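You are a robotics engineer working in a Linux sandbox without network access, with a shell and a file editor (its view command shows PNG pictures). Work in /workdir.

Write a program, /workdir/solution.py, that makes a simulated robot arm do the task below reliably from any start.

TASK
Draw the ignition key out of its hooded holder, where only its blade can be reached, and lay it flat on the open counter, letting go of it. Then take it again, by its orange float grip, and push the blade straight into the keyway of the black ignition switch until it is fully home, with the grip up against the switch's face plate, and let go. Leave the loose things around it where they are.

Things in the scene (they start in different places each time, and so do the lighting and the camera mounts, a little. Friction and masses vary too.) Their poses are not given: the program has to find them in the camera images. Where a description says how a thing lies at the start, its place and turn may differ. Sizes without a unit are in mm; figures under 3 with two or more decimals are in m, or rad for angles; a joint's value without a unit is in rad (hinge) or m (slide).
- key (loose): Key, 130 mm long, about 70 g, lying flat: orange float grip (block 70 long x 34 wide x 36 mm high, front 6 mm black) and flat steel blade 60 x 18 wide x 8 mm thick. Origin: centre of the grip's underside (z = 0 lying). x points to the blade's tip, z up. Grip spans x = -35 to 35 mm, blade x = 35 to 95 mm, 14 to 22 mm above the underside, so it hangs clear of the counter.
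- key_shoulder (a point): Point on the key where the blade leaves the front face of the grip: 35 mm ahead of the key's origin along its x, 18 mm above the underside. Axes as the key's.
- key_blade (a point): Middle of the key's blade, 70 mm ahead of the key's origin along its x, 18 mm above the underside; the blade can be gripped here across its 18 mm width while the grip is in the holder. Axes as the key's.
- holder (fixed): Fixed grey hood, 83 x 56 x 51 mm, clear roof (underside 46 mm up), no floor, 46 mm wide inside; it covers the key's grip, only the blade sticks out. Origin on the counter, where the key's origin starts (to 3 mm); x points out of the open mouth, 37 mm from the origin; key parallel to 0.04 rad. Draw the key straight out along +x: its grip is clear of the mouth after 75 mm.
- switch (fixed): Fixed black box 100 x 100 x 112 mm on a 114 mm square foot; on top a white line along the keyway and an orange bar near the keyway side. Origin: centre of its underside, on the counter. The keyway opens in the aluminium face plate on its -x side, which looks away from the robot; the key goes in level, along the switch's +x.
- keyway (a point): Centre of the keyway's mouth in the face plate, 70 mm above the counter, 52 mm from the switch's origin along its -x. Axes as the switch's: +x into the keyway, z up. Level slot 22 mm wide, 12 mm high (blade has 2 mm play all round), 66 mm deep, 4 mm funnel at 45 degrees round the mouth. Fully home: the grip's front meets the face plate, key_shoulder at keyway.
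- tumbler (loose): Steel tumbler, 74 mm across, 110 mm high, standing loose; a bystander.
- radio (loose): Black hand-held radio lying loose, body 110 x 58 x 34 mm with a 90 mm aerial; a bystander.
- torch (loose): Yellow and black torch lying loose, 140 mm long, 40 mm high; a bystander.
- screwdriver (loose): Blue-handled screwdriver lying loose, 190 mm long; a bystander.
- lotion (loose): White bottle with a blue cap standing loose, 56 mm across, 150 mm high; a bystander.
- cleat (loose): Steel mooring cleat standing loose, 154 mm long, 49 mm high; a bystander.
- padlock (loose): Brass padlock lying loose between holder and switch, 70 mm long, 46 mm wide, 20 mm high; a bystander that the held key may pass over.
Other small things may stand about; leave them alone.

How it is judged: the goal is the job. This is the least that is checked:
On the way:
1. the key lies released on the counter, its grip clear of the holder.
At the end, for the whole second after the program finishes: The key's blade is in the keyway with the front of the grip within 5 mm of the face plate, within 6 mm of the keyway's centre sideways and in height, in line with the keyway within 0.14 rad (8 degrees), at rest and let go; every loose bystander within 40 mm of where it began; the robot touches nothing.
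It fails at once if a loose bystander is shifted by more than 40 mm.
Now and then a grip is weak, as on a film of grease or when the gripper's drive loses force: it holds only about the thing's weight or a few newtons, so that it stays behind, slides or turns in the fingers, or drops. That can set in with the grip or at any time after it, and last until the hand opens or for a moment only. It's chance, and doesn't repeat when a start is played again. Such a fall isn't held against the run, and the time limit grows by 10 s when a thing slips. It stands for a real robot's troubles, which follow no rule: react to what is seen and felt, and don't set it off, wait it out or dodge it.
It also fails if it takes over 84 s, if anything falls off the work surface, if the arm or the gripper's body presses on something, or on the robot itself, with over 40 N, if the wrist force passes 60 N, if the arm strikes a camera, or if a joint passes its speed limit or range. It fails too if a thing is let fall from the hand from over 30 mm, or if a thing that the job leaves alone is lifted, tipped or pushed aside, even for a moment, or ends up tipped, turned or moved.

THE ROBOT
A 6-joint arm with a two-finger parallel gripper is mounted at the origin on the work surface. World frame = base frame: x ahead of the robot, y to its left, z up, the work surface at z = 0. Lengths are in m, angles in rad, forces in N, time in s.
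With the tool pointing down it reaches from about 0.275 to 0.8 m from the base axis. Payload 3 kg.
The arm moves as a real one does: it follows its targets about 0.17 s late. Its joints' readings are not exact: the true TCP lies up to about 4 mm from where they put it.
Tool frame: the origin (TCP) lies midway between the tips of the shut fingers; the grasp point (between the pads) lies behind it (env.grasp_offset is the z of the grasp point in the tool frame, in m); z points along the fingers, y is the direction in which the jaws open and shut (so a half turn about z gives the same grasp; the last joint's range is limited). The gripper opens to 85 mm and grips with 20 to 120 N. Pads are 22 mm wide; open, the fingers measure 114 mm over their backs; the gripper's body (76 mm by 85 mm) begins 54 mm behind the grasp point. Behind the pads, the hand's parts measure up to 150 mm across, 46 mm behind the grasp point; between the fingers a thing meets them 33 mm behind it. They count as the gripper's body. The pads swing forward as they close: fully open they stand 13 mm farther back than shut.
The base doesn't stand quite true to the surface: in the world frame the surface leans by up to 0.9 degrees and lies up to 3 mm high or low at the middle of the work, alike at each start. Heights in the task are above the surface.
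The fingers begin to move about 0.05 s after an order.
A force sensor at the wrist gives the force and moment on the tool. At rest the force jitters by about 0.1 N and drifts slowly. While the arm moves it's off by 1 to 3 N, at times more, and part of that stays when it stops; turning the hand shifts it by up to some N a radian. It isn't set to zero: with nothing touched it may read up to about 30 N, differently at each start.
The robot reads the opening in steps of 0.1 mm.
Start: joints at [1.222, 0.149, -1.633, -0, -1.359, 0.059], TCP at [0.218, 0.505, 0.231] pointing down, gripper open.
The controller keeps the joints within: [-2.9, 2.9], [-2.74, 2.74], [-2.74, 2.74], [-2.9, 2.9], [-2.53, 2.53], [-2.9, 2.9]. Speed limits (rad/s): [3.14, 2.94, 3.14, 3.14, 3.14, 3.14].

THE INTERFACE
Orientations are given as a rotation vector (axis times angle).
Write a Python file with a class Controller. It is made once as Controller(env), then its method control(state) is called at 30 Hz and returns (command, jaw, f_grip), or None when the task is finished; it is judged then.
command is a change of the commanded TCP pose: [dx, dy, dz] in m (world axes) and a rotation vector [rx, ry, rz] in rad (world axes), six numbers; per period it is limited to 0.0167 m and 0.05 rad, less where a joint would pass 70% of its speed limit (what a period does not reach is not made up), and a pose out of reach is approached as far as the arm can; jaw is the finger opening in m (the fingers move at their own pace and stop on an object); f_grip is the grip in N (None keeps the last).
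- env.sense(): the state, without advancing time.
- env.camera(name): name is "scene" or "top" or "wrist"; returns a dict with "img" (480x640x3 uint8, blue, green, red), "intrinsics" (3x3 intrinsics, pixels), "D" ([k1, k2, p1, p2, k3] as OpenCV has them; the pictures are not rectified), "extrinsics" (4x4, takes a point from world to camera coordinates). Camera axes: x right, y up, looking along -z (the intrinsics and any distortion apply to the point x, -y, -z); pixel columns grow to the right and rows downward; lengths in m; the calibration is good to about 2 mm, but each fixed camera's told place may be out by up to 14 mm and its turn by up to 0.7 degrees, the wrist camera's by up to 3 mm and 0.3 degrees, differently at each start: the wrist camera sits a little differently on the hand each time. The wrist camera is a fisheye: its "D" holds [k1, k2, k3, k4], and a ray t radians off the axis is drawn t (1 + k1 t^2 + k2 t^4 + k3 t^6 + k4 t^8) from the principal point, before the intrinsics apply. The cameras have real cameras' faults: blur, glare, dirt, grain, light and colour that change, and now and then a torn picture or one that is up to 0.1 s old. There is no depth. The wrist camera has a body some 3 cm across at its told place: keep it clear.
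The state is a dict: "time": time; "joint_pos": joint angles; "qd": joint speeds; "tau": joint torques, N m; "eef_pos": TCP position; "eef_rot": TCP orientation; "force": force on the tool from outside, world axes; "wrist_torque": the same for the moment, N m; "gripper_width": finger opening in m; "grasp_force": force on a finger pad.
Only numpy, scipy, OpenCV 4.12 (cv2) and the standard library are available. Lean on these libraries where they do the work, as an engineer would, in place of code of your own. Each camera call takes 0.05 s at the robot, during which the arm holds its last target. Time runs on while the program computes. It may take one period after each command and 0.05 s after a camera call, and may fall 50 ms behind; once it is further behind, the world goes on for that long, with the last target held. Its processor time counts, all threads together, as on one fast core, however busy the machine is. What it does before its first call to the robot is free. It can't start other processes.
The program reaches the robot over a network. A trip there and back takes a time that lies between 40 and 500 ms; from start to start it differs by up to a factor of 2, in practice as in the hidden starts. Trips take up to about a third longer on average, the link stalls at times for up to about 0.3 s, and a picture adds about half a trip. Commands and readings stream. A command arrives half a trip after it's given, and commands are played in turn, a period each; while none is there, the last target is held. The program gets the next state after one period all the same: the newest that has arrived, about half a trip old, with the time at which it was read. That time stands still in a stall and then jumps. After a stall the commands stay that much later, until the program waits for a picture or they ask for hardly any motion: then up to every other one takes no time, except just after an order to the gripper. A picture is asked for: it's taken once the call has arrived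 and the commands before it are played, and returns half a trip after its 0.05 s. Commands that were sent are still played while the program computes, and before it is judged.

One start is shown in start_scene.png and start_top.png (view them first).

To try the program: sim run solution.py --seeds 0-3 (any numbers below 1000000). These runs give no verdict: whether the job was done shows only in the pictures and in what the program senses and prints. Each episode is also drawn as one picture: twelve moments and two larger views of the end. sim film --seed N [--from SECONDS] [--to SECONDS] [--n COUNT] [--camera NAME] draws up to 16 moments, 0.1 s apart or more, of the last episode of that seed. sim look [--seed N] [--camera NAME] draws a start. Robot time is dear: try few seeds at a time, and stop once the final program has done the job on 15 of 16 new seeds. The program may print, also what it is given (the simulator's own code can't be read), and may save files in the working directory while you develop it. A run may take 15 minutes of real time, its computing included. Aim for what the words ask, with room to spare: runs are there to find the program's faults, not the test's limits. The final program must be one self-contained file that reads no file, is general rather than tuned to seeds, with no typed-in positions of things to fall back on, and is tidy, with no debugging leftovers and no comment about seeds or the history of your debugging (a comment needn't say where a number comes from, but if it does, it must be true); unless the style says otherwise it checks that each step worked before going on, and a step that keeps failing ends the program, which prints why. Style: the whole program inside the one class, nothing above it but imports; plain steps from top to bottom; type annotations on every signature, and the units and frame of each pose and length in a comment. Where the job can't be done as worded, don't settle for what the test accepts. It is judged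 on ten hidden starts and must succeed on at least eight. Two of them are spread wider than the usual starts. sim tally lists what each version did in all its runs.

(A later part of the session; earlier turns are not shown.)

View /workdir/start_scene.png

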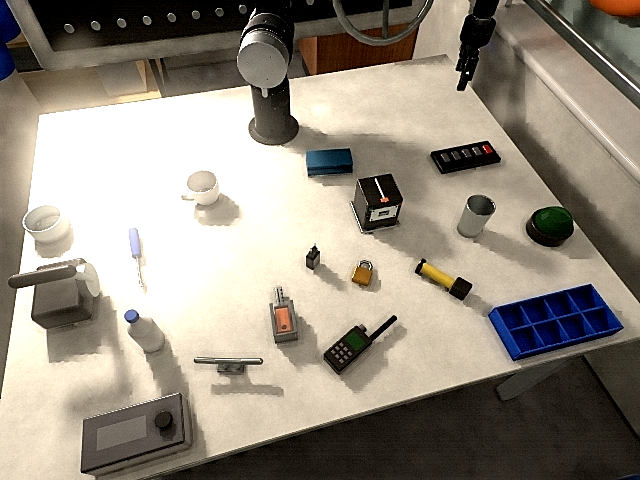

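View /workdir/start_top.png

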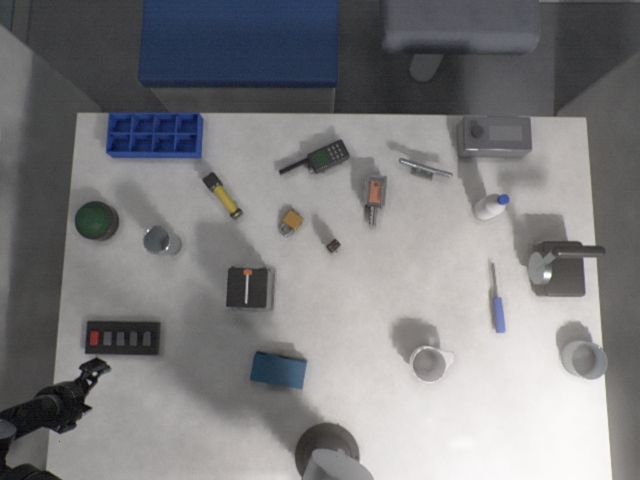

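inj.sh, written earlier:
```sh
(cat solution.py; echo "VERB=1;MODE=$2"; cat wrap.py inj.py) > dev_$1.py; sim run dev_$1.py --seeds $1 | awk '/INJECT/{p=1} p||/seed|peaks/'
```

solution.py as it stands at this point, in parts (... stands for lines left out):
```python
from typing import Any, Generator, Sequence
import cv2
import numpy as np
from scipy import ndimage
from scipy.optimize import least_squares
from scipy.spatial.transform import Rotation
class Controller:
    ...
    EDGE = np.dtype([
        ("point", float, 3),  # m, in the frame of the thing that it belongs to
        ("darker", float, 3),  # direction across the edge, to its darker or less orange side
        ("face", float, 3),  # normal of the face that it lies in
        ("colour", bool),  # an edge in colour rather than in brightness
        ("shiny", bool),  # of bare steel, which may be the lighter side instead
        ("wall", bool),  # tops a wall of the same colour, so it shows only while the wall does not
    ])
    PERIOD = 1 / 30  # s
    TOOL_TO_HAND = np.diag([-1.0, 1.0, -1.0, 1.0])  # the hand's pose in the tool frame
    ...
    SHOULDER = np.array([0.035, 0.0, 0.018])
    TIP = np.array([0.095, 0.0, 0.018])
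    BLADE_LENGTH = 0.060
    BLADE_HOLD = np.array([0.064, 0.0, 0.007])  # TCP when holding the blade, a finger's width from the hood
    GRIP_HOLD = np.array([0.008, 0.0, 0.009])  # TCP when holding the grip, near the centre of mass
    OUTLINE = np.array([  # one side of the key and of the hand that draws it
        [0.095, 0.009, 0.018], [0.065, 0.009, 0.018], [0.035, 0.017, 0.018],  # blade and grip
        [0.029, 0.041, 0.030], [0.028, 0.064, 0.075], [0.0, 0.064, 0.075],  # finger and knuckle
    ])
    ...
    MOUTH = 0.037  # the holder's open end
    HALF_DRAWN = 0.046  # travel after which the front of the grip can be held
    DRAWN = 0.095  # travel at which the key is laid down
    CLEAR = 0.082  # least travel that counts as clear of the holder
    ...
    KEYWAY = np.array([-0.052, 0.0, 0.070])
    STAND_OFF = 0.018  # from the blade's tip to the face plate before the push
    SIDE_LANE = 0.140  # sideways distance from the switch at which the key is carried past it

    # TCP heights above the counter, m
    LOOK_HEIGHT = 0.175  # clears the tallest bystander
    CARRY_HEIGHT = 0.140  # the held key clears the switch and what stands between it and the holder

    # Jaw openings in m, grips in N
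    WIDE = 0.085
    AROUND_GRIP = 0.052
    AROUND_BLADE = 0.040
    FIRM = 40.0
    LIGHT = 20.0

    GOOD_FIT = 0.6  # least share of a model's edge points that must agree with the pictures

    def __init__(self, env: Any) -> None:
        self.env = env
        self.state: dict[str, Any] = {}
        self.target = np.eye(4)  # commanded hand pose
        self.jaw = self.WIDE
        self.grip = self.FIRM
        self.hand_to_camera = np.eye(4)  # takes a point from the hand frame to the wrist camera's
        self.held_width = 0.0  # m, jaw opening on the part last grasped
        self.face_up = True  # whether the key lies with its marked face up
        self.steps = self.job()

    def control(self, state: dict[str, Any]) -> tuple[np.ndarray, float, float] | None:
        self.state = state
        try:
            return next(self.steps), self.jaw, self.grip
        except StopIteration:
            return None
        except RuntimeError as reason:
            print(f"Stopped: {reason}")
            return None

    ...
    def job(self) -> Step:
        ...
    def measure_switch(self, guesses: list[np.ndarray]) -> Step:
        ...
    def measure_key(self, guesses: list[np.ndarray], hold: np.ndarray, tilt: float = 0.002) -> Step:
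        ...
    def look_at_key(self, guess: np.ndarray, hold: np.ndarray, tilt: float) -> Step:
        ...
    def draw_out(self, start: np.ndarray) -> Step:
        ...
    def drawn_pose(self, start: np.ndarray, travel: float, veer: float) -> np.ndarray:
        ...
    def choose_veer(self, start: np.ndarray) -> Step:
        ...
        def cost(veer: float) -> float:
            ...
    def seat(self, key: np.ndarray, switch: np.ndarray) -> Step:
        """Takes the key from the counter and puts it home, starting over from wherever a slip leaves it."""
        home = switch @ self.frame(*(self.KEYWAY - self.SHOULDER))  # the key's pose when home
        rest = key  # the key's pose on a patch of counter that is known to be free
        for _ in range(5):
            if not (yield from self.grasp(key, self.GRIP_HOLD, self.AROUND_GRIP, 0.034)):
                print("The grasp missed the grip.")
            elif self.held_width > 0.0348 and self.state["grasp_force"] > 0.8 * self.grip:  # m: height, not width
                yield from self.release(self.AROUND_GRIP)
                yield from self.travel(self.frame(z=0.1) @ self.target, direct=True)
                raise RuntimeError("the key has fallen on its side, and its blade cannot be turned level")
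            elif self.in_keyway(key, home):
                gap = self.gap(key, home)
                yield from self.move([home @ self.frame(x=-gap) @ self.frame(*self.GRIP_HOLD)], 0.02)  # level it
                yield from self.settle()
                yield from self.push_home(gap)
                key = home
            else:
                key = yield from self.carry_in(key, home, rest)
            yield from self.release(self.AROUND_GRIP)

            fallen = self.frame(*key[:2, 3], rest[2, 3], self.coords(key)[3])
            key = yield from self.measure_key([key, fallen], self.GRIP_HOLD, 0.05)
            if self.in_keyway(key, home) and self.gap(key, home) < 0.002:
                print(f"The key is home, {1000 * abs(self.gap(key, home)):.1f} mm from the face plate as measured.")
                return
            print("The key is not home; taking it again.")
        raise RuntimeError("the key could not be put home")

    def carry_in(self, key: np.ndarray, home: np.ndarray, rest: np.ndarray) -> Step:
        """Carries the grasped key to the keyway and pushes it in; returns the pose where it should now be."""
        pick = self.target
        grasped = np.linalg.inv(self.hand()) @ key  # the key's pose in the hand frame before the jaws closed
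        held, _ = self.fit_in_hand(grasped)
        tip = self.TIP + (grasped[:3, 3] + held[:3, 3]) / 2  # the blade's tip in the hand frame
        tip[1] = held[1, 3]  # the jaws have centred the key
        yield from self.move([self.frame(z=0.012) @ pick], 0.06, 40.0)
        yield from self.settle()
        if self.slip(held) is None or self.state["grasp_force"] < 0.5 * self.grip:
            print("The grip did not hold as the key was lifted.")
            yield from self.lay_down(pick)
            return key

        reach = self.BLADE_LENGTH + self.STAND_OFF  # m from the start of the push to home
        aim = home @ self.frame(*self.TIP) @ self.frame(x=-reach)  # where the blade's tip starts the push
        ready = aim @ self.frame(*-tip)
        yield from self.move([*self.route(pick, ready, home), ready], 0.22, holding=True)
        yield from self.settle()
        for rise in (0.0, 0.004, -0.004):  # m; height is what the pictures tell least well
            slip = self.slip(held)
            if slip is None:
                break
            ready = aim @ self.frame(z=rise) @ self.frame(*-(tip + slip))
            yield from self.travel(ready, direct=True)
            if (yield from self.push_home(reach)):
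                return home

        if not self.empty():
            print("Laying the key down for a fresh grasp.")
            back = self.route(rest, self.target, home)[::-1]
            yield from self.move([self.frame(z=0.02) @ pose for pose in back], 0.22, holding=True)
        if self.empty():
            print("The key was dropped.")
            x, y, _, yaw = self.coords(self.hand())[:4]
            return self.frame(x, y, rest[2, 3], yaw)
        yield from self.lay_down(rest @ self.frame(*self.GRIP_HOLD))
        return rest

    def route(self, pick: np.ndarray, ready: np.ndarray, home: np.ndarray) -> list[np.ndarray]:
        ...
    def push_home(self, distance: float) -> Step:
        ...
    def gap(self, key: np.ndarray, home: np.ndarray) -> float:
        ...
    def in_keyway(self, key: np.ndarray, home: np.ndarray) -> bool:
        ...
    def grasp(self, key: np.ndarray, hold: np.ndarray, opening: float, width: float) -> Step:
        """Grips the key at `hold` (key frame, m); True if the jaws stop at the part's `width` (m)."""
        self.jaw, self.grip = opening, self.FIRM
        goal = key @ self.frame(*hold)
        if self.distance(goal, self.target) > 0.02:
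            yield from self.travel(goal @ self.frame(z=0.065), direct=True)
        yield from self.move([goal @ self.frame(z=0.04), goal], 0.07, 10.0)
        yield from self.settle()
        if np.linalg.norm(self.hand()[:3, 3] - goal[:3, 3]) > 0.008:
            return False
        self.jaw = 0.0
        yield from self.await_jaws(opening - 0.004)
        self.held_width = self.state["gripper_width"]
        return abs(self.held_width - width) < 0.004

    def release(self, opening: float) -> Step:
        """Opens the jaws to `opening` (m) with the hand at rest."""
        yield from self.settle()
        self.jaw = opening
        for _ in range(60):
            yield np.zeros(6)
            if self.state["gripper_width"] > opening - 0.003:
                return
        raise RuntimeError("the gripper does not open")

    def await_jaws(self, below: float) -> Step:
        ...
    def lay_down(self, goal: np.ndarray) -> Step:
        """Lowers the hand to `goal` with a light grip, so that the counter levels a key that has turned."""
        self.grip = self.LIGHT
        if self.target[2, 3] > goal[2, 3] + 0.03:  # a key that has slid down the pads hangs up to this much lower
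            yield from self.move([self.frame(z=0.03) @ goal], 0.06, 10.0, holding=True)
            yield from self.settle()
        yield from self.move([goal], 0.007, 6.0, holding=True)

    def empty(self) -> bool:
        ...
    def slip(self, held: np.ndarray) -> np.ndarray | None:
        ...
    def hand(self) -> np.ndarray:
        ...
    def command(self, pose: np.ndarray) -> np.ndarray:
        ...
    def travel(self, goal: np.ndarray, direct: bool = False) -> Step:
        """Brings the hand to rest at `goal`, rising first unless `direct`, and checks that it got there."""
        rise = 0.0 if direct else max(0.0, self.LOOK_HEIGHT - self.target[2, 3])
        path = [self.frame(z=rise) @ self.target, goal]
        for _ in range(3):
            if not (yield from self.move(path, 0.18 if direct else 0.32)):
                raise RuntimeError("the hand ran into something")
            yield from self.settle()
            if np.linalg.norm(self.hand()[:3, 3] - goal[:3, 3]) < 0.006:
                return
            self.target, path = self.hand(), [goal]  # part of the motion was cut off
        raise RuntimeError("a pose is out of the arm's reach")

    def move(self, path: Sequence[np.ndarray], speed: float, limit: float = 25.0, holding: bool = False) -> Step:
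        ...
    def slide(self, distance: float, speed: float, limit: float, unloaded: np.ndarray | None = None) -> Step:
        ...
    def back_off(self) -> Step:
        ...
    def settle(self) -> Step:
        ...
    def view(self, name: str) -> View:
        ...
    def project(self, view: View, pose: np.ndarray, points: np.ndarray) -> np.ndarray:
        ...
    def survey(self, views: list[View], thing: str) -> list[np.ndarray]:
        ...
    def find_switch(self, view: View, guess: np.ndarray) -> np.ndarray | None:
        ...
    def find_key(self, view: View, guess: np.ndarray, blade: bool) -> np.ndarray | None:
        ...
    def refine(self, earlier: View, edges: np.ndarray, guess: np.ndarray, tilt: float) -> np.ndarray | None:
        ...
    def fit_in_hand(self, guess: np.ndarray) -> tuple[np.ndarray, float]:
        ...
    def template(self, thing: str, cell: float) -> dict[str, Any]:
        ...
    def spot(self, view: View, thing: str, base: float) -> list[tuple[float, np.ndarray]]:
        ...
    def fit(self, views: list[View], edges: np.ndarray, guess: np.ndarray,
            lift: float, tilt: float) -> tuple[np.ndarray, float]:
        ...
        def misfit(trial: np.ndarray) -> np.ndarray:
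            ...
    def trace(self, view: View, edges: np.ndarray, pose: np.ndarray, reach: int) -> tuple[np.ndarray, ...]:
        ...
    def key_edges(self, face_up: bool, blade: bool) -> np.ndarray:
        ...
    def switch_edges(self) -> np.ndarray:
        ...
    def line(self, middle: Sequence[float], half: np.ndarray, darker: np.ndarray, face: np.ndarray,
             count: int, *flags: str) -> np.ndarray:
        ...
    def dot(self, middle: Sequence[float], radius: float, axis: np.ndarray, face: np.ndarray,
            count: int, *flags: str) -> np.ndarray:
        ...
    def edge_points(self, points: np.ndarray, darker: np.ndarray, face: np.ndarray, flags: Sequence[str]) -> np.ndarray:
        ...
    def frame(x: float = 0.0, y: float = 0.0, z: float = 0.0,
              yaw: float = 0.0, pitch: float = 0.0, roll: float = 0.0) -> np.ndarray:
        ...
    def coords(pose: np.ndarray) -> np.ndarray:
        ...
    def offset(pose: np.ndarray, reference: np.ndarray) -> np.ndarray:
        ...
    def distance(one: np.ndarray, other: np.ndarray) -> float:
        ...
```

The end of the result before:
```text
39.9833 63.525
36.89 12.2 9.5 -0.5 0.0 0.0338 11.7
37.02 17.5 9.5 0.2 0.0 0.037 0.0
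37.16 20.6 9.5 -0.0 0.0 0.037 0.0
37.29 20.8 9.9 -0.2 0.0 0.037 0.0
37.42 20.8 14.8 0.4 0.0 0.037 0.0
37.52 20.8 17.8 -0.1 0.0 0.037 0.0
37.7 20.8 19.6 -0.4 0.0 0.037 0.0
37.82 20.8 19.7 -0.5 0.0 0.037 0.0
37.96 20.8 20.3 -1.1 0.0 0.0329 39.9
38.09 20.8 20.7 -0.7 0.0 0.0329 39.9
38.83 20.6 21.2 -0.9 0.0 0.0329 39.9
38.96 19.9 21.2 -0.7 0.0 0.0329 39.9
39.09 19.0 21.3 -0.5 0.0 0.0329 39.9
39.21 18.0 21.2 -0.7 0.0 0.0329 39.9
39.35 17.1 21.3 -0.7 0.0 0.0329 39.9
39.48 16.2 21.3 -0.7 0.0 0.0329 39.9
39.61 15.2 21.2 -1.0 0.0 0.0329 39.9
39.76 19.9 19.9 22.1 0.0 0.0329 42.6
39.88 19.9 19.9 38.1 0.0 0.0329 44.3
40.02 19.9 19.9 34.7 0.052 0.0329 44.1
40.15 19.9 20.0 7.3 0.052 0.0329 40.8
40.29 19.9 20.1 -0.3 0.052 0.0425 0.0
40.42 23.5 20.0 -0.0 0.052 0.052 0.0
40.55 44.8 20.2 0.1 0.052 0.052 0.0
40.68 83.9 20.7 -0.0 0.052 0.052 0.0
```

```bash
cd /workdir; python3 - <<'E'
s=open('solution.py').read()
def rep(a,b,n=1):
    global s
    assert s.count(a)==n,(a,s.count(a))
    s=s.replace(a,b)
rep('''        if self.slip(held) is None or self.state["grasp_force"] < 0.5 * self.grip:
            print("The grip did not hold as the key was lifted.")
''','''        if self.slip(held) is None:
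            print("The key slid back to the counter as it was lifted.")
            return key
        if self.state["grasp_force"] < 0.5 * self.GRIP_FORCE:
            print("The grip is weak; laying the key down for a fresh grasp.")
''')
rep("0.8 * self.grip:  # m: height, not width","0.8 * self.GRIP_FORCE:")
rep('''                yield from self.release(self.AROUND_GRIP)
                yield from self.travel(self.frame(z=0.1)''','''                # The jaws have stopped at the grip's 36 mm height instead of its 34 mm width.
                yield from self.release(self.AROUND_GRIP)
                yield from self.travel(self.frame(z=0.1)''')
rep("        self.grip = self.LIGHT\n","");rep("        self.grip = self.FIRM\n","")
rep("self.jaw, self.grip = opening, self.FIRM","self.jaw = opening")
rep("self.jaw, self.grip\n","self.jaw, self.GRIP_FORCE\n")
rep("    FIRM = 40.0\n    LIGHT = 20.0\n\n","\n    GRIP_FORCE = 40.0  # N\n");rep("# Jaw openings in m, grips in N","# Jaw openings, m")
rep('"""Lowers the hand to `goal` with a light grip, so that the counter levels a key that has turned."""','"""Lowers the hand to the pose `goal`, or until the key meets the counter."""')
rep("[goal], 0.007, 6.0, holding=True","[goal], 0.005, 8.0, holding=True")
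rep("0.18 if direct else 0.32","0.24 if direct else 0.42")
open('solution.py','w').write(s)
E
awk 'length>120{print FILENAME": "FNR}' solution.py; grep -n "self.grip\b\|FIRM\|LIGHT" solution.py; sed -n 30,72p solution.py; sed -n 138,200p solution.py; sed -n 305,470p solution.py; sh inj.sh 212 "('lift',0.04,.037,.9)"
```

```text
        ("wall", bool),  # tops a wall of the same colour, so it shows only while the wall does not
    ])

    PERIOD = 1 / 30  # s
    TOOL_TO_HAND = np.diag([-1.0, 1.0, -1.0, 1.0])  # the hand's pose in the tool frame

    # Points in the key frame and lengths along its x, m
    SHOULDER = np.array([0.035, 0.0, 0.018])
    TIP = np.array([0.095, 0.0, 0.018])
    BLADE_LENGTH = 0.060
    BLADE_HOLD = np.array([0.064, 0.0, 0.007])  # TCP when holding the blade, a finger's width from the hood
    GRIP_HOLD = np.array([0.008, 0.0, 0.009])  # TCP when holding the grip, near the centre of mass
    OUTLINE = np.array([  # one side of the key and of the hand that draws it
        [0.095, 0.009, 0.018], [0.065, 0.009, 0.018], [0.035, 0.017, 0.018],  # blade and grip
        [0.029, 0.041, 0.030], [0.028, 0.064, 0.075], [0.0, 0.064, 0.075],  # finger and knuckle
    ])

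    # Lengths along the x of the key's pose at the start, m
    MOUTH = 0.037  # the holder's open end
    HALF_DRAWN = 0.046  # travel after which the front of the grip can be held
    DRAWN = 0.095  # travel at which the key is laid down
    CLEAR = 0.082  # least travel that counts as clear of the holder

    # A point in the switch frame and lengths along its axes, m
    KEYWAY = np.array([-0.052, 0.0, 0.070])
    STAND_OFF = 0.018  # from the blade's tip to the face plate before the push
    SIDE_LANE = 0.140  # sideways distance from the switch at which the key is carried past it

    # TCP heights above the counter, m
    LOOK_HEIGHT = 0.175  # clears the tallest bystander
    CARRY_HEIGHT = 0.140  # the held key clears the switch and what stands between it and the holder

    # Jaw openings, m
    WIDE = 0.085
    AROUND_GRIP = 0.052
    AROUND_BLADE = 0.040

    GRIP_FORCE = 40.0  # N
    GOOD_FIT = 0.6  # least share of a model's edge points that must agree with the pictures

    def __init__(self, env: Any) -> None:
        self.env = env
        self.state: dict[str, Any] = {}
            yaw += np.pi  # keeps the last joint near the middle of its range
        self.jaw = self.AROUND_GRIP
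        yield from self.travel(self.frame(x, y, self.LOOK_HEIGHT, yaw) @ self.frame(x=0.06 - 0.7 * hold[0]))
        high = self.view("wrist")
        key = self.find_key(high, guess, blade)
        if key is None:
            return None
        yield from self.travel(key @ self.frame(x=hold[0], z=0.075), direct=True)
        return self.refine(high, self.key_edges(self.face_up, blade), key, tilt)

    def draw_out(self, start: np.ndarray) -> Step:
        """Draws the key from its pose `start` in the holder, lets go, and returns where it lies.

        One long pull would sweep the wide hand through whatever stands in front of the holder, so the
        key is pulled halfway by its blade and the rest of the way by the front of its grip.
        """
        key, veer = start, None
        for _ in range(5):
            out = self.MOUTH - self.offset(start @ self.frame(x=self.MOUTH), key)[0]  # m drawn so far
            hold = self.BLADE_HOLD - [out, 0.0, 0.0]  # key frame, m: as near the hood as the fingers fit
            if out < self.HALF_DRAWN - 0.005:
                hold[0] = max(hold[0], 0.050)
                end, opening, width = self.HALF_DRAWN, self.AROUND_BLADE, 0.018
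            else:
                hold[0] = max(hold[0], self.GRIP_HOLD[0])
                end, opening, width = self.DRAWN, self.AROUND_GRIP, 0.034
            path = [self.drawn_pose(start, travel, veer or 0.0) for travel in np.linspace(out, end, 8)]

            if (yield from self.grasp(key, hold, opening, width)):
                lift = self.frame(z=0.004)
                hands = [self.frame(z=key[2, 3] - pose[2, 3]) @ pose @ self.frame(*hold) for pose in path]
                yield from self.move([lift @ self.target], 0.03, 40.0)
                yield from self.settle()
                if (yield from self.move([lift @ hand for hand in hands], 0.05, holding=True)):
                    yield from self.move([self.frame(z=0.001) @ hands[-1]], 0.01)
            yield from self.release(opening)
            if veer is None:
                veer = yield from self.choose_veer(start)
            key = yield from self.measure_key([path[-1], key], self.GRIP_HOLD)
            if self.offset(key, start)[0] > self.CLEAR:
                return key
            if self.offset(key, path[-1])[0] < -0.005:
                print("The key did not follow the pull; drawing again.")
        raise RuntimeError("the key does not come out of the holder")

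    def drawn_pose(self, start: np.ndarray, travel: float, veer: float) -> np.ndarray:
        """The key's pose after `travel` (m) from `start`, swinging by `veer` (rad) about the holder's mouth.

        The swing grows only as fast as the part of the grip that is still under the hood allows.
        """
        yaw = np.interp(travel, [self.HALF_DRAWN, 0.070], [0.0, veer])
        return start @ self.frame(x=self.MOUTH, yaw=yaw) @ self.frame(x=travel - self.MOUTH)

    def choose_veer(self, start: np.ndarray) -> Step:
        """Looks at the counter in front of the key's pose `start`; returns the swing (rad) that keeps clearest."""
        yield from self.travel(start @ self.frame(x=0.22, z=self.LOOK_HEIGHT))
        view = self.view("wrist")
        dark = np.maximum(0.5 - view["light"] / np.median(view["light"][:280]), 0)  # darker than a shadow
        clutter = dark + np.maximum(abs(view["warm"]) - 0.25, 0)
        lane = np.array([[0.03, 0.026, 0.018], [0.146, 0.018, 0.018], [0.146, -0.018, 0.018], [0.03, -0.026, 0.018]])
        cv2.fillConvexPoly(clutter, self.project(view, start, lane).astype(np.int32), 0)  # the half-drawn key itself
        nearness = cv2.GaussianBlur(clutter, (0, 0), 13)
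        outline = np.vstack([self.OUTLINE, self.OUTLINE * [1, -1, 1]])
        yield from self.slide(self.offset(start, self.target)[0], 0.04, 45.0, unloaded)
        yield from self.settle()
        return False

    def gap(self, key: np.ndarray, home: np.ndarray) -> float:
        """Distance (m) from the face plate to the grip's lower front edge, on which a released key leans."""
        edge = self.frame(x=self.SHOULDER[0])
        return -float(self.offset(key @ edge, home @ edge)[0])

    def in_keyway(self, key: np.ndarray, home: np.ndarray) -> bool:
        """Whether any of the blade is in the keyway, given the key's pose and its `home` pose."""
        x, y, z, yaw = self.coords(np.linalg.inv(home) @ key)[:4]
        return bool(x > -self.BLADE_LENGTH and abs(y) < 0.012 and abs(z) < 0.02 and abs(yaw) < 0.2)

    # ------------------------------------------------------------------ the gripper

    def grasp(self, key: np.ndarray, hold: np.ndarray, opening: float, width: float) -> Step:
        """Grips the key at `hold` (key frame, m); True if the jaws stop at the part's `width` (m)."""
        self.jaw = opening
        goal = key @ self.frame(*hold)
        if self.distance(goal, self.target) > 0.02:
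            yield from self.travel(goal @ self.frame(z=0.065), direct=True)
        yield from self.move([goal @ self.frame(z=0.04), goal], 0.07, 10.0)
        yield from self.settle()
        if np.linalg.norm(self.hand()[:3, 3] - goal[:3, 3]) > 0.008:
            return False
        self.jaw = 0.0
        yield from self.await_jaws(opening - 0.004)
        self.held_width = self.state["gripper_width"]
        return abs(self.held_width - width) < 0.004

    def release(self, opening: float) -> Step:
        """Opens the jaws to `opening` (m) with the hand at rest."""
        yield from self.settle()
        self.jaw = opening
        for _ in range(60):
            yield np.zeros(6)
            if self.state["gripper_width"] > opening - 0.003:
                return
        raise RuntimeError("the gripper does not open")

    def await_jaws(self, below: float) -> Step:
        """Waits until the closing jaws have stopped at less than `below` (m)."""
        history = []  # (s, m)
        for _ in range(75):
            yield np.zeros(6)
            now, width = self.state["time"], self.state["gripper_width"]
            history.append((now, width))
            if width < below and any(now - then > 0.25 and abs(width - old) < 0.0003 for then, old in history):
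                return

    def lay_down(self, goal: np.ndarray) -> Step:
        """Lowers the hand to the pose `goal`, or until the key meets the counter."""
        if self.target[2, 3] > goal[2, 3] + 0.03:  # a key that has slid down the pads hangs up to this much lower
            yield from self.move([self.frame(z=0.03) @ goal], 0.06, 10.0, holding=True)
            yield from self.settle()
        yield from self.move([goal], 0.005, 8.0, holding=True)

    def empty(self) -> bool:
        """Whether the jaws have closed on past the part that they held."""
        return self.state["gripper_width"] < self.held_width - 0.005

    def slip(self, held: np.ndarray) -> np.ndarray | None:
        """How far the blade's tip has moved (hand axes, m) since the key was seen at `held` (hand frame).

        None if the key is gone or has slid or turned too far to go into the keyway.
        """
        for _ in range(0 if self.empty() else 2):
            now, support = self.fit_in_hand(held)
            x, _, z, _, pitch, _ = self.coords(np.linalg.inv(held) @ now)  # the pads allow no other motion
            if support > self.GOOD_FIT and np.hypot(x, z) < 0.005 and abs(pitch) < 0.05:
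                shift = np.array([x, 0.0, z - pitch * self.TIP[0]])
                return np.sign(shift) * np.maximum(abs(shift) - 0.002, 0)  # less than 2 mm is the fit's scatter
        return None

    # ------------------------------------------------------------------ the arm

    def hand(self) -> np.ndarray:
        """The hand's measured pose."""
        tool = self.frame(*self.state["eef_pos"])
        tool[:3, :3] = Rotation.from_rotvec(self.state["eef_rot"]).as_matrix()
        return tool @ self.TOOL_TO_HAND

    def command(self, pose: np.ndarray) -> np.ndarray:
        """The command that takes the commanded hand pose to `pose`."""
        turn = Rotation.from_matrix(pose[:3, :3] @ self.target[:3, :3].T).as_rotvec()
        change = np.r_[pose[:3, 3] - self.target[:3, 3], turn]
        self.target = pose
        return change

    def travel(self, goal: np.ndarray, direct: bool = False) -> Step:
        """Brings the hand to rest at `goal`, rising first unless `direct`, and checks that it got there."""
        rise = 0.0 if direct else max(0.0, self.LOOK_HEIGHT - self.target[2, 3])
        path = [self.frame(z=rise) @ self.target, goal]
        for _ in range(3):
            if not (yield from self.move(path, 0.24 if direct else 0.42)):
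                raise RuntimeError("the hand ran into something")
            yield from self.settle()
            if np.linalg.norm(self.hand()[:3, 3] - goal[:3, 3]) < 0.006:
                return
            self.target, path = self.hand(), [goal]  # part of the motion was cut off
        raise RuntimeError("a pose is out of the arm's reach")

    def move(self, path: Sequence[np.ndarray], speed: float, limit: float = 25.0, holding: bool = False) -> Step:
        """Moves through the hand poses of `path` at `speed` (m/s), rounding the corners.

        Stops and returns False if the force changes by `limit` (N) or, when `holding`, the key is lost.
        """
        knots = np.array([self.coords(pose) for pose in [self.target, *path]])
        inward = np.arctan2(knots[:, 1], knots[:, 0]) + np.pi  # the yaw at which the last joint is mid-range
        knots[:, 3] = inward + np.clip((knots[:, 3] - inward + np.pi) % (2 * np.pi) - np.pi, -2.75, 2.75)
        legs = np.diff(knots, axis=0)
        durations = np.maximum(np.linalg.norm(legs[:, :3], axis=1) / speed, np.linalg.norm(legs[:, 3:], axis=1) / 0.9)
        times = np.r_[0.0, np.cumsum(durations + 1e-6)]
        clock = np.arange(-4, times[-1] / self.PERIOD + 5) * self.PERIOD
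        samples = np.column_stack([np.interp(clock, times, column) for column in knots.T])
        unloaded = self.state["force"]
        for sample in ndimage.uniform_filter1d(samples, 9, axis=0, mode="nearest"):
            yield self.command(self.frame(*sample))
            if np.linalg.norm(self.state["force"] - unloaded) > limit:
                yield from self.back_off()
                return False
            if holding and self.empty():
                return False
        return True

    def slide(self, distance: float, speed: float, limit: float, unloaded: np.ndarray | None = None) -> Step:
        """Moves `distance` (m) along the hand's x at `speed` (m/s), giving way sideways and in height.

        Stops and returns False if the key is lost or the force along x is `limit` (N) off its
        `unloaded` value (world axes).
        """
        unloaded = self.state["force"] if unloaded is None else unloaded
        count = int(abs(distance) / speed / self.PERIOD) + 1
        for _ in range(count):
            force = self.target[:3, :3].T @ (self.state["force"] - unloaded)  # hand axes
            if abs(force[0]) > limit or np.linalg.norm(force[1:]) > 30.0:
                yield from self.back_off()
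                return False
            if self.empty():
                return False
            excess = force[1:] - np.clip(force[1:], -3.0, 3.0)  # beyond the sensor's error in motion
            give = np.clip(0.0004 * excess, -0.005, 0.005) * self.PERIOD
            yield self.command(self.target @ self.frame(distance / count, *give))
        return True

    def back_off(self) -> Step:
        """Takes back the part of the commanded motion that the hand had not made when it met something."""
        reached = self.hand()
        start, end = self.target[:3, 3], reached[:3, 3]
        for place in np.linspace(start, end, int(np.linalg.norm(end - start) / 0.012) + 2)[1:]:
            yield self.command(self.frame(*(place - self.target[:3, 3])) @ self.target)

    def settle(self) -> Step:
        """Waits until the arm has caught up with its target and is at rest, or cannot get any nearer."""
        start = self.state["time"]
        for _ in range(75):
            yield np.zeros(6)
            waited = self.state["time"] - start
            error = np.linalg.norm(self.state["eef_pos"] - self.target[:3, 3])
            if np.abs(self.state["qd"]).max() < 0.02 and waited > 0.2 and (error < 0.0012 or waited > 1.0):
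                return

    # ------------------------------------------------------------------ the cameras

    def view(self, name: str) -> View:
seed 212: ran (62.84 s, 2.77 s of it while the program computed)
  peaks (forces smoothed over 0.04 s; joint_speed as a share of its limit): {'wrist_N': 18.54, 'joint_speed': 0.31}
     35.1 INJECT
     36.8 fit 58 1 [-0.0065 -0.0008 -0.0155 -0.0193 -0.021   0.0259] 0.35
     36.8 fit 58 1 [-0.0068 -0.0003 -0.0152 -0.0275 -0.0624  0.0367] 0.37
    The key slid back to the counter as it was lifted.
     36.8 release dF [ 2.2  3.  21.2]
     39.5 find True [0.84, 0.83, 0.84, 0.52, 0.52, 0.52] [ 0.4176 -0.2558  0.0016  2.9382]
     41.5 fit 82 2 [ 0.417  -0.2562 -0.0016  2.943  -0.0311  0.0032] 0.84
    The key is not home; taking it again.
     44.1 grasp True 0.0334 42.7
     44.1 fit 58 1 [-0.0091 -0.0006 -0.0097 -0.0052  0.0234  0.0006] 0.86
     45.7 fit 58 1 [-0.0094 -0.0006 -0.0094 -0.0057  0.0293  0.0019] 0.9
     50.6 fit 58 1 [-0.0081 -0.0002 -0.0103 -0.0048  0.0045  0.0157] 0.95
     57.0 push True past home mm [-0.8 -0.3  2.8] Fmax [2.  0.5 7.5] [-13.3  -0.5  -1.9] end [-13.3  -0.   -1.9]
     57.0 release dF [12.8  4.2  2.5]
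     58.8 find True [0.86, 0.69] [ 0.6136  0.2554  0.05   -2.7461]
     60.8 fit 58 2 [ 0.6116  0.254   0.0481 -2.7709 -0.0897  0.0138] 0.88
     60.8 key-home [-0.9 -4.7 -3.2] [ 0.077 -0.09   0.013]
    The key is home, 1.2 mm from the face plate as measured.
    d/r37_9470_6735.pk
seed 212 drawn, picture: /workdir/pics/film_63_212.png
1 run
```

```bash
cd /workdir; python3 - <<'E'
s=open('solution.py').read()
s=s.replace("unloaded: np.ndarray | None = None) -> Step:","unloaded: np.ndarray) -> Step:").replace('''        unloaded = self.state["force"] if unloaded is None else unloaded\n''','')
s=s.replace("        lane = np.array([[0.03,","        # The half-drawn key is no obstacle to itself: blank its lane (corners in the frame of `start`, m).\n        lane = np.array([[0.03,").replace("  # the half-drawn key itself","")
open('solution.py','w').write(s)
E
sim run solution.py --seeds 300-307 | grep -v drawn
```

```text
seed 300: ran (49.78 s, 1.87 s of it while the program computed)
  peaks (forces smoothed over 0.04 s; joint_speed as a share of its limit): {'wrist_N': 19.1, 'joint_speed': 0.29}
  printed:
    The key is home, 0.3 mm from the face plate as measured.
seed 301: ran (54.05 s, 2.08 s of it while the program computed)
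  peaks (forces smoothed over 0.04 s; joint_speed as a share of its limit): {'wrist_N': 14.63, 'joint_speed': 0.29}
  printed:
    The key is home, 1.2 mm from the face plate as measured.
seed 302: ran (56.68 s, 2.5 s of it while the program computed)
  peaks (forces smoothed over 0.04 s; joint_speed as a share of its limit): {'wrist_N': 15.31, 'joint_speed': 0.3}
  printed:
    The key is home, 0.4 mm from the face plate as measured.
seed 303: ran (51.76 s, 1.97 s of it while the program computed)
  peaks (forces smoothed over 0.04 s; joint_speed as a share of its limit): {'wrist_N': 20.23, 'joint_speed': 0.25}
  printed:
    The key is home, 0.8 mm from the face plate as measured.
seed 304: ran (54.83 s, 2.73 s of it while the program computed)
  peaks (forces smoothed over 0.04 s; joint_speed as a share of its limit): {'wrist_N': 18.53, 'joint_speed': 0.34}
  printed:
    The key is home, 0.0 mm from the face plate as measured.
seed 305: ran (51.11 s, 2.08 s of it while the program computed)
  peaks (forces smoothed over 0.04 s; joint_speed as a share of its limit): {'wrist_N': 20.51, 'joint_speed': 0.28}
  printed:
    The key is home, 0.6 mm from the face plate as measured.
seed 306: ran (54.58 s, 2.59 s of it while the program computed)
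  peaks (forces smoothed over 0.04 s; joint_speed as a share of its limit): {'wrist_N': 19.99, 'joint_speed': 0.3}
  printed:
    The key is home, 1.2 mm from the face plate as measured.
seed 307: ran (61.22 s, 1.83 s of it while the program computed)
  peaks (forces smoothed over 0.04 s; joint_speed as a share of its limit): {'wrist_N': 15.75, 'joint_speed': 0.32}
  printed:
    The key slid back to the counter as it was lifted.
    The key is not home; taking it again.
    The key is home, 0.7 mm from the face plate as measured.
8 run
```

```bash
cd /workdir; sim run solution.py --seeds 308-315 | grep -v drawn; python3 - <<'E'
import cv2,numpy as np,glob
W=[];D=[]
for s in range(300,316):
    im=cv2.imread(glob.glob(f'pics/film_*_{s}.png')[-1])
    W.append(cv2.resize(im[825:1050,150:450],None,fx=1.5,fy=1.5))
    a=im[0:225,0:300].astype(np.float32);b=im[450:675,900:1200].astype(np.float32)
    g=lambda x:cv2.GaussianBlur(x.mean(2),(0,0),.6)
    a,b=g(a),g(b);D.append(cv2.resize(np.dstack([a,a,b]).clip(0,255).astype(np.uint8)[55:190,40:265],None,fx=2.2,fy=2.2,interpolation=cv2.INTER_CUBIC))
for n,L in (('m.png',W),('m2.png',D)): cv2.imwrite(n,cv2.convertScaleAbs(np.vstack([np.hstack(L[i:i+4]) for i in range(0,16,4)]),alpha=1.3))
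E
sim tally | tail -8
```

View /workdir/m.png

View /workdir/m2.png

```text
seed 308: ran (67.88 s, 2.12 s of it while the program computed)
  peaks (forces smoothed over 0.04 s; joint_speed as a share of its limit): {'wrist_N': 21.81, 'joint_speed': 0.3}
  printed:
    The grip is weak; laying the key down for a fresh grasp.
    The key is not home; taking it again.
    The key is home, 0.1 mm from the face plate as measured.
seed 309: ran (66.13 s, 2.34 s of it while the program computed)
  peaks (forces smoothed over 0.04 s; joint_speed as a share of its limit): {'wrist_N': 17.0, 'joint_speed': 0.29}
  printed:
    The key slid back to the counter as it was lifted.
    The key is not home; taking it again.
    The key is home, 0.1 mm from the face plate as measured.
seed 310: ran (54.28 s, 2.16 s of it while the program computed)
  peaks (forces smoothed over 0.04 s; joint_speed as a share of its limit): {'wrist_N': 25.76, 'joint_speed': 0.3}
  printed:
    The key is home, 0.1 mm from the face plate as measured.
seed 311: ran (49.88 s, 1.57 s of it while the program computed)
  peaks (forces smoothed over 0.04 s; joint_speed as a share of its limit): {'wrist_N': 16.29, 'joint_speed': 0.29}
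  printed:
    The key is home, 0.1 mm from the face plate as measured.
seed 312: ran (54.89 s, 2.03 s of it while the program computed)
  peaks (forces smoothed over 0.04 s; joint_speed as a share of its limit): {'wrist_N': 17.27, 'joint_speed': 0.29}
  printed:
    The key is home, 1.8 mm from the face plate as measured.
seed 313: ran (52.39 s, 1.75 s of it while the program computed)
  peaks (forces smoothed over 0.04 s; joint_speed as a share of its limit): {'wrist_N': 20.79, 'joint_speed': 0.24}
  printed:
    The key is home, 0.3 mm from the face plate as measured.
seed 314: ran (58.12 s, 2.43 s of it while the program computed)
  peaks (forces smoothed over 0.04 s; joint_speed as a share of its limit): {'wrist_N': 15.55, 'joint_speed': 0.29}
  printed:
    The key is home, 0.9 mm from the face plate as measured.
seed 315: ran (54.83 s, 2.16 s of it while the program computed)
  peaks (forces smoothed over 0.04 s; joint_speed as a share of its limit): {'wrist_N': 15.96, 'joint_speed': 0.31}
  printed:
    The key is home, 0.4 mm from the face plate as measured.
8 run
version 16, solution.py: 8 runs, on seeds 100-107; peak wrist force 20 N, highest fall 3 mm, largest shift of a thing to be left alone 0 mm
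version 17, dev.py: 1 runs, on seeds 105; peak wrist force 2 N, highest fall 0 mm, largest shift of a thing to be left alone 0 mm
version 18, solution.py: 17 runs, on seeds 105,200-215; peak wrist force 61 N, highest fall 3 mm, largest shift of a thing to be left alone 4 mm
version 19, dev.py: 3 runs, on seeds 174,203,293; peak wrist force 38 N, highest fall 2 mm, largest shift of a thing to be left alone 5 mm
version 20, dev.py: 4 runs, on seeds 15,141,174,242; peak wrist force 21 N, highest fall 2 mm, largest shift of a thing to be left alone 0 mm
version 21, dev_212.py: 1 runs, on seeds 212; peak wrist force 43 N, highest fall 1 mm, largest shift of a thing to be left alone 0 mm
version 22, dev_212.py: 1 runs, on seeds 212; peak wrist force 18 N, highest fall 3 mm, largest shift of a thing to be left alone 0 mm
version 23, solution.py as it stands: 16 runs, on seeds 300-315; peak wrist force 26 N, highest fall 4 mm, largest shift of a thing to be left alone 0 mm
```

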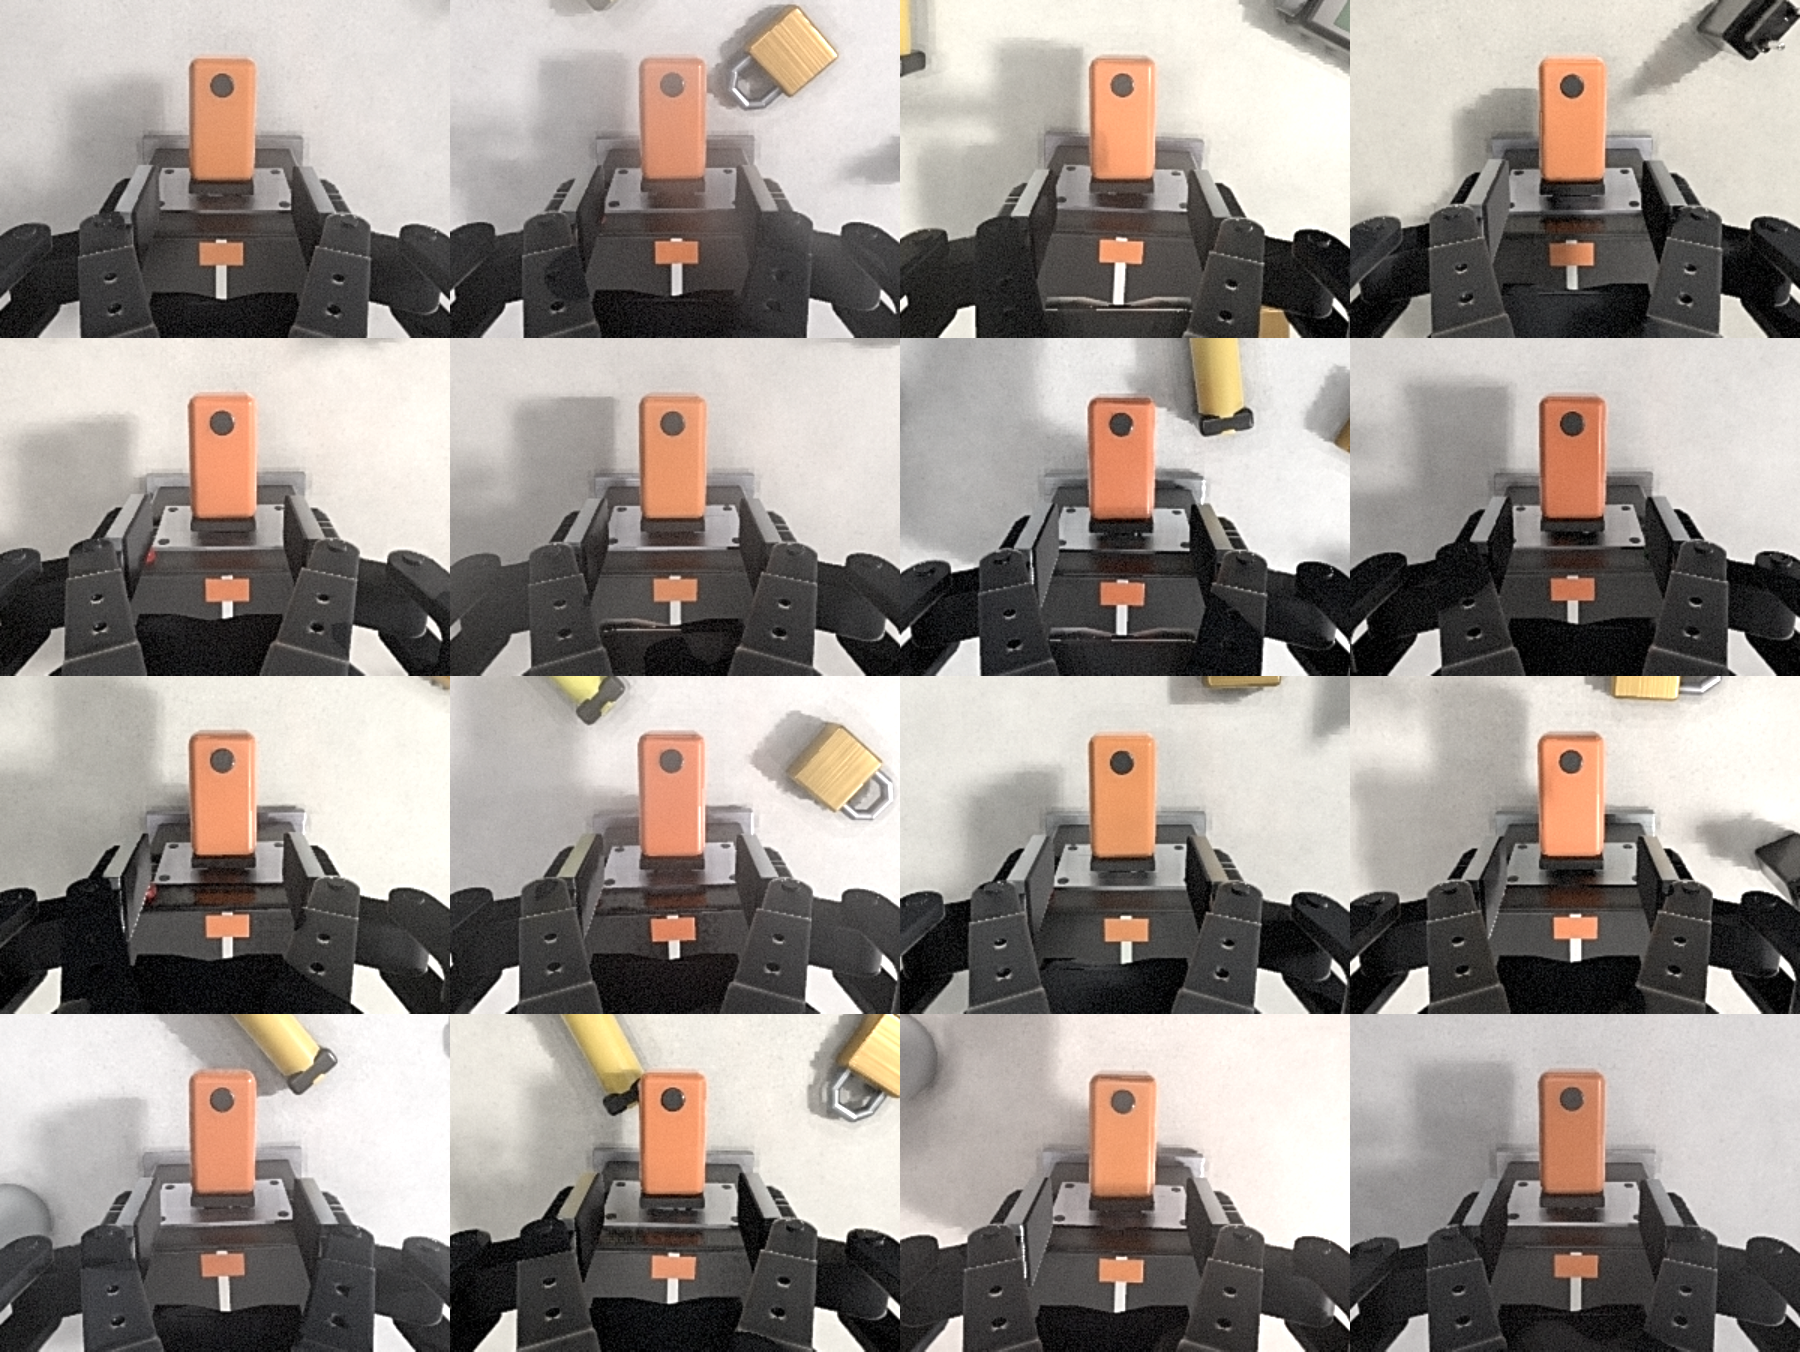

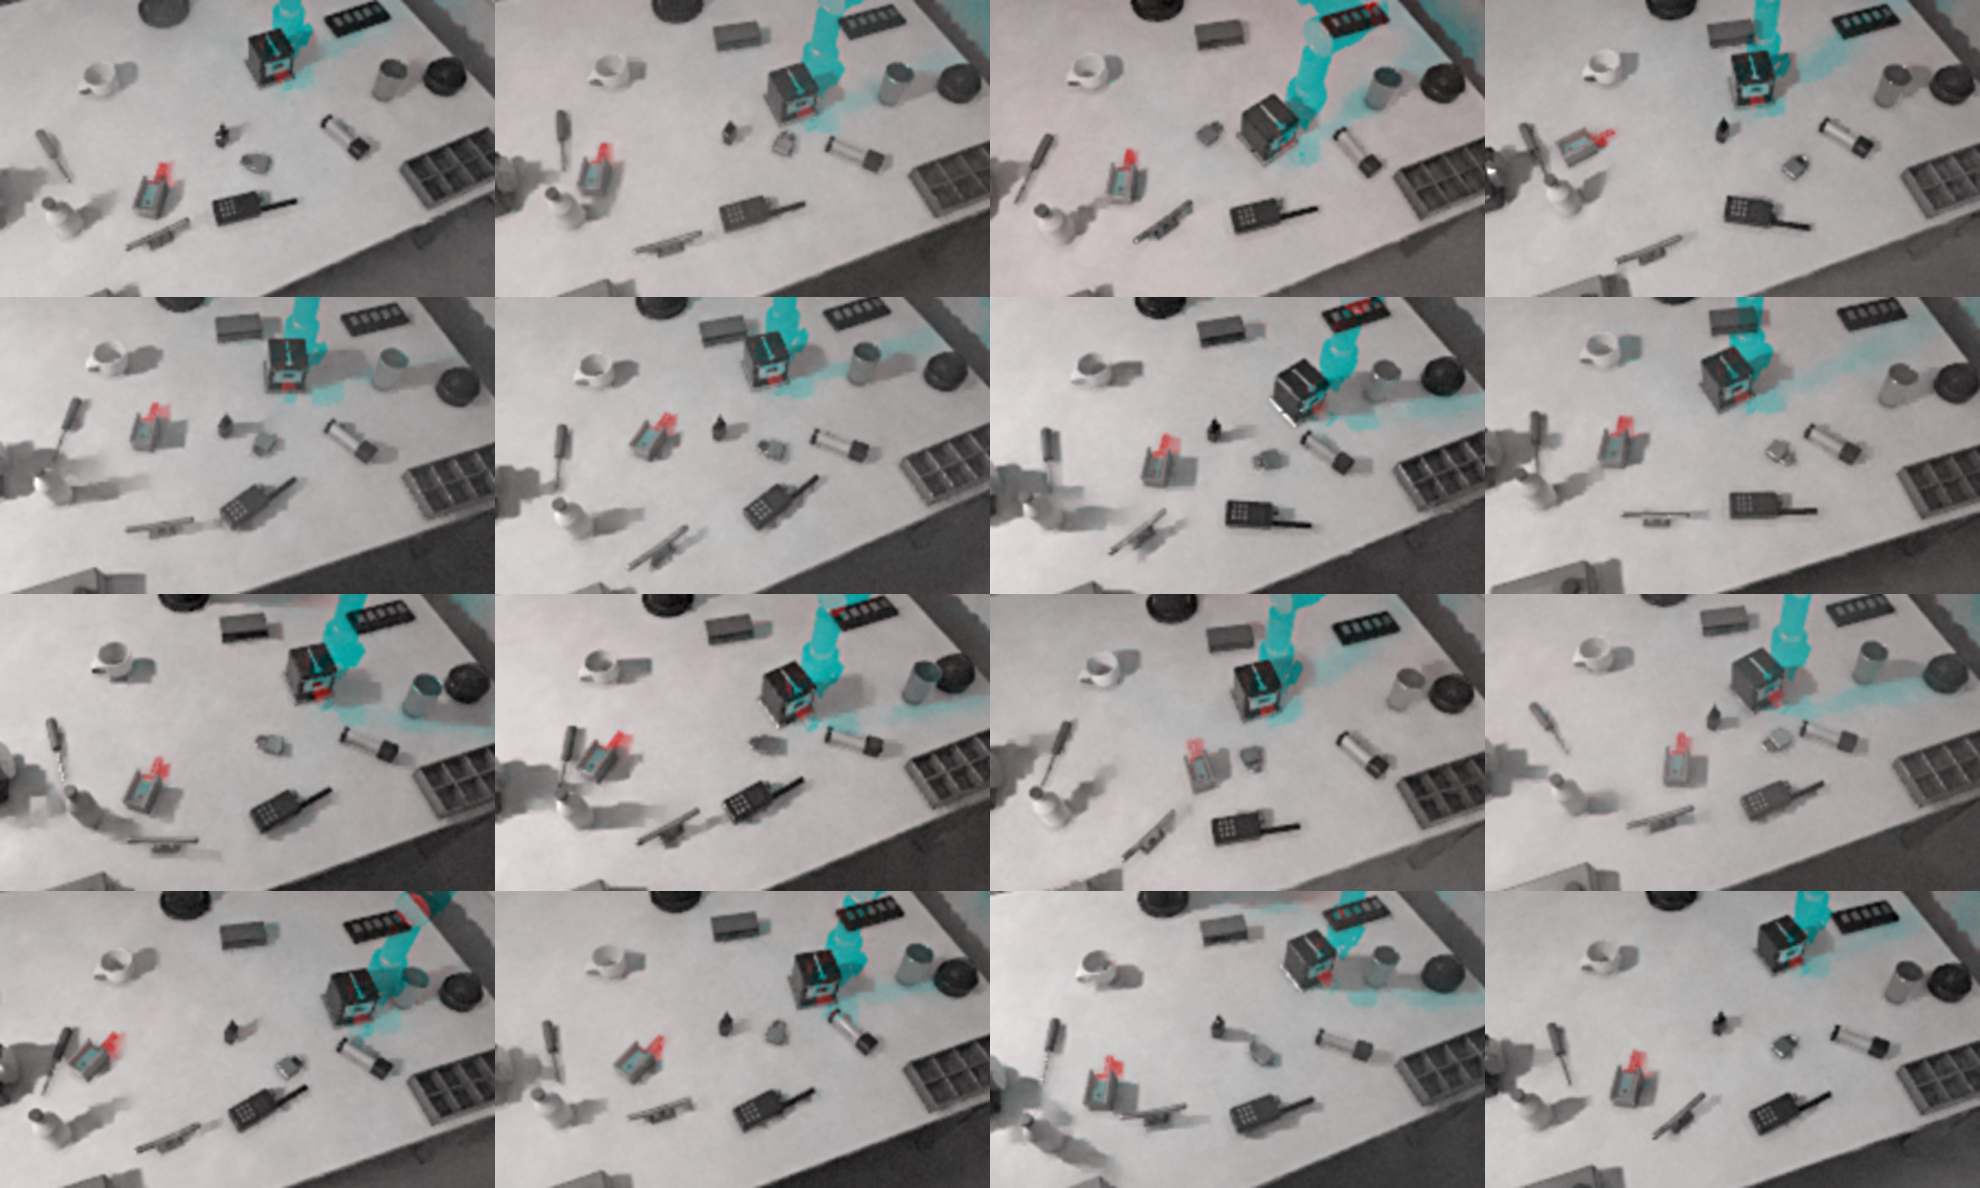

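```bash
cd /workdir; sim tally | cut -c1-190; grep -n -i "seed\|open(\|pickle" solution.py; wc -l solution.py
```

```text
versions 1-11: 24 runs
version 12, dev_18.py: 1 runs, on seeds 18; peak wrist force 20 N, highest fall 18 mm, largest shift of a thing to be left alone 0 mm
version 13, dev_19.py: 1 runs, on seeds 19; peak wrist force 19 N, highest fall 2 mm, largest shift of a thing to be left alone 0 mm
version 14, dev_20.py: 1 runs, on seeds 20; peak wrist force 22 N, highest fall 4 mm, largest shift of a thing to be left alone 0 mm
version 15, dev_21.py: 1 runs, on seeds 21; peak wrist force 26 N, highest fall 1 mm, largest shift of a thing to be left alone 0 mm
version 16, solution.py: 8 runs, on seeds 100-107; peak wrist force 20 N, highest fall 3 mm, largest shift of a thing to be left alone 0 mm
version 17, dev.py: 1 runs, on seeds 105; peak wrist force 2 N, highest fall 0 mm, largest shift of a thing to be left alone 0 mm
version 18, solution.py: 17 runs, on seeds 105,200-215; peak wrist force 61 N, highest fall 3 mm, largest shift of a thing to be left alone 4 mm
version 19, dev.py: 3 runs, on seeds 174,203,293; peak wrist force 38 N, highest fall 2 mm, largest shift of a thing to be left alone 5 mm
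version 20, dev.py: 4 runs, on seeds 15,141,174,242; peak wrist force 21 N, highest fall 2 mm, largest shift of a thing to be left alone 0 mm
version 21, dev_212.py: 1 runs, on seeds 212; peak wrist force 43 N, highest fall 1 mm, largest shift of a thing to be left alone 0 mm
version 22, dev_212.py: 1 runs, on seeds 212; peak wrist force 18 N, highest fall 3 mm, largest shift of a thing to be left alone 0 mm
version 23, solution.py as it stands: 16 runs, on seeds 300-315; peak wrist force 26 N, highest fall 4 mm, largest shift of a thing to be left alone 0 mm
732 solution.py
```

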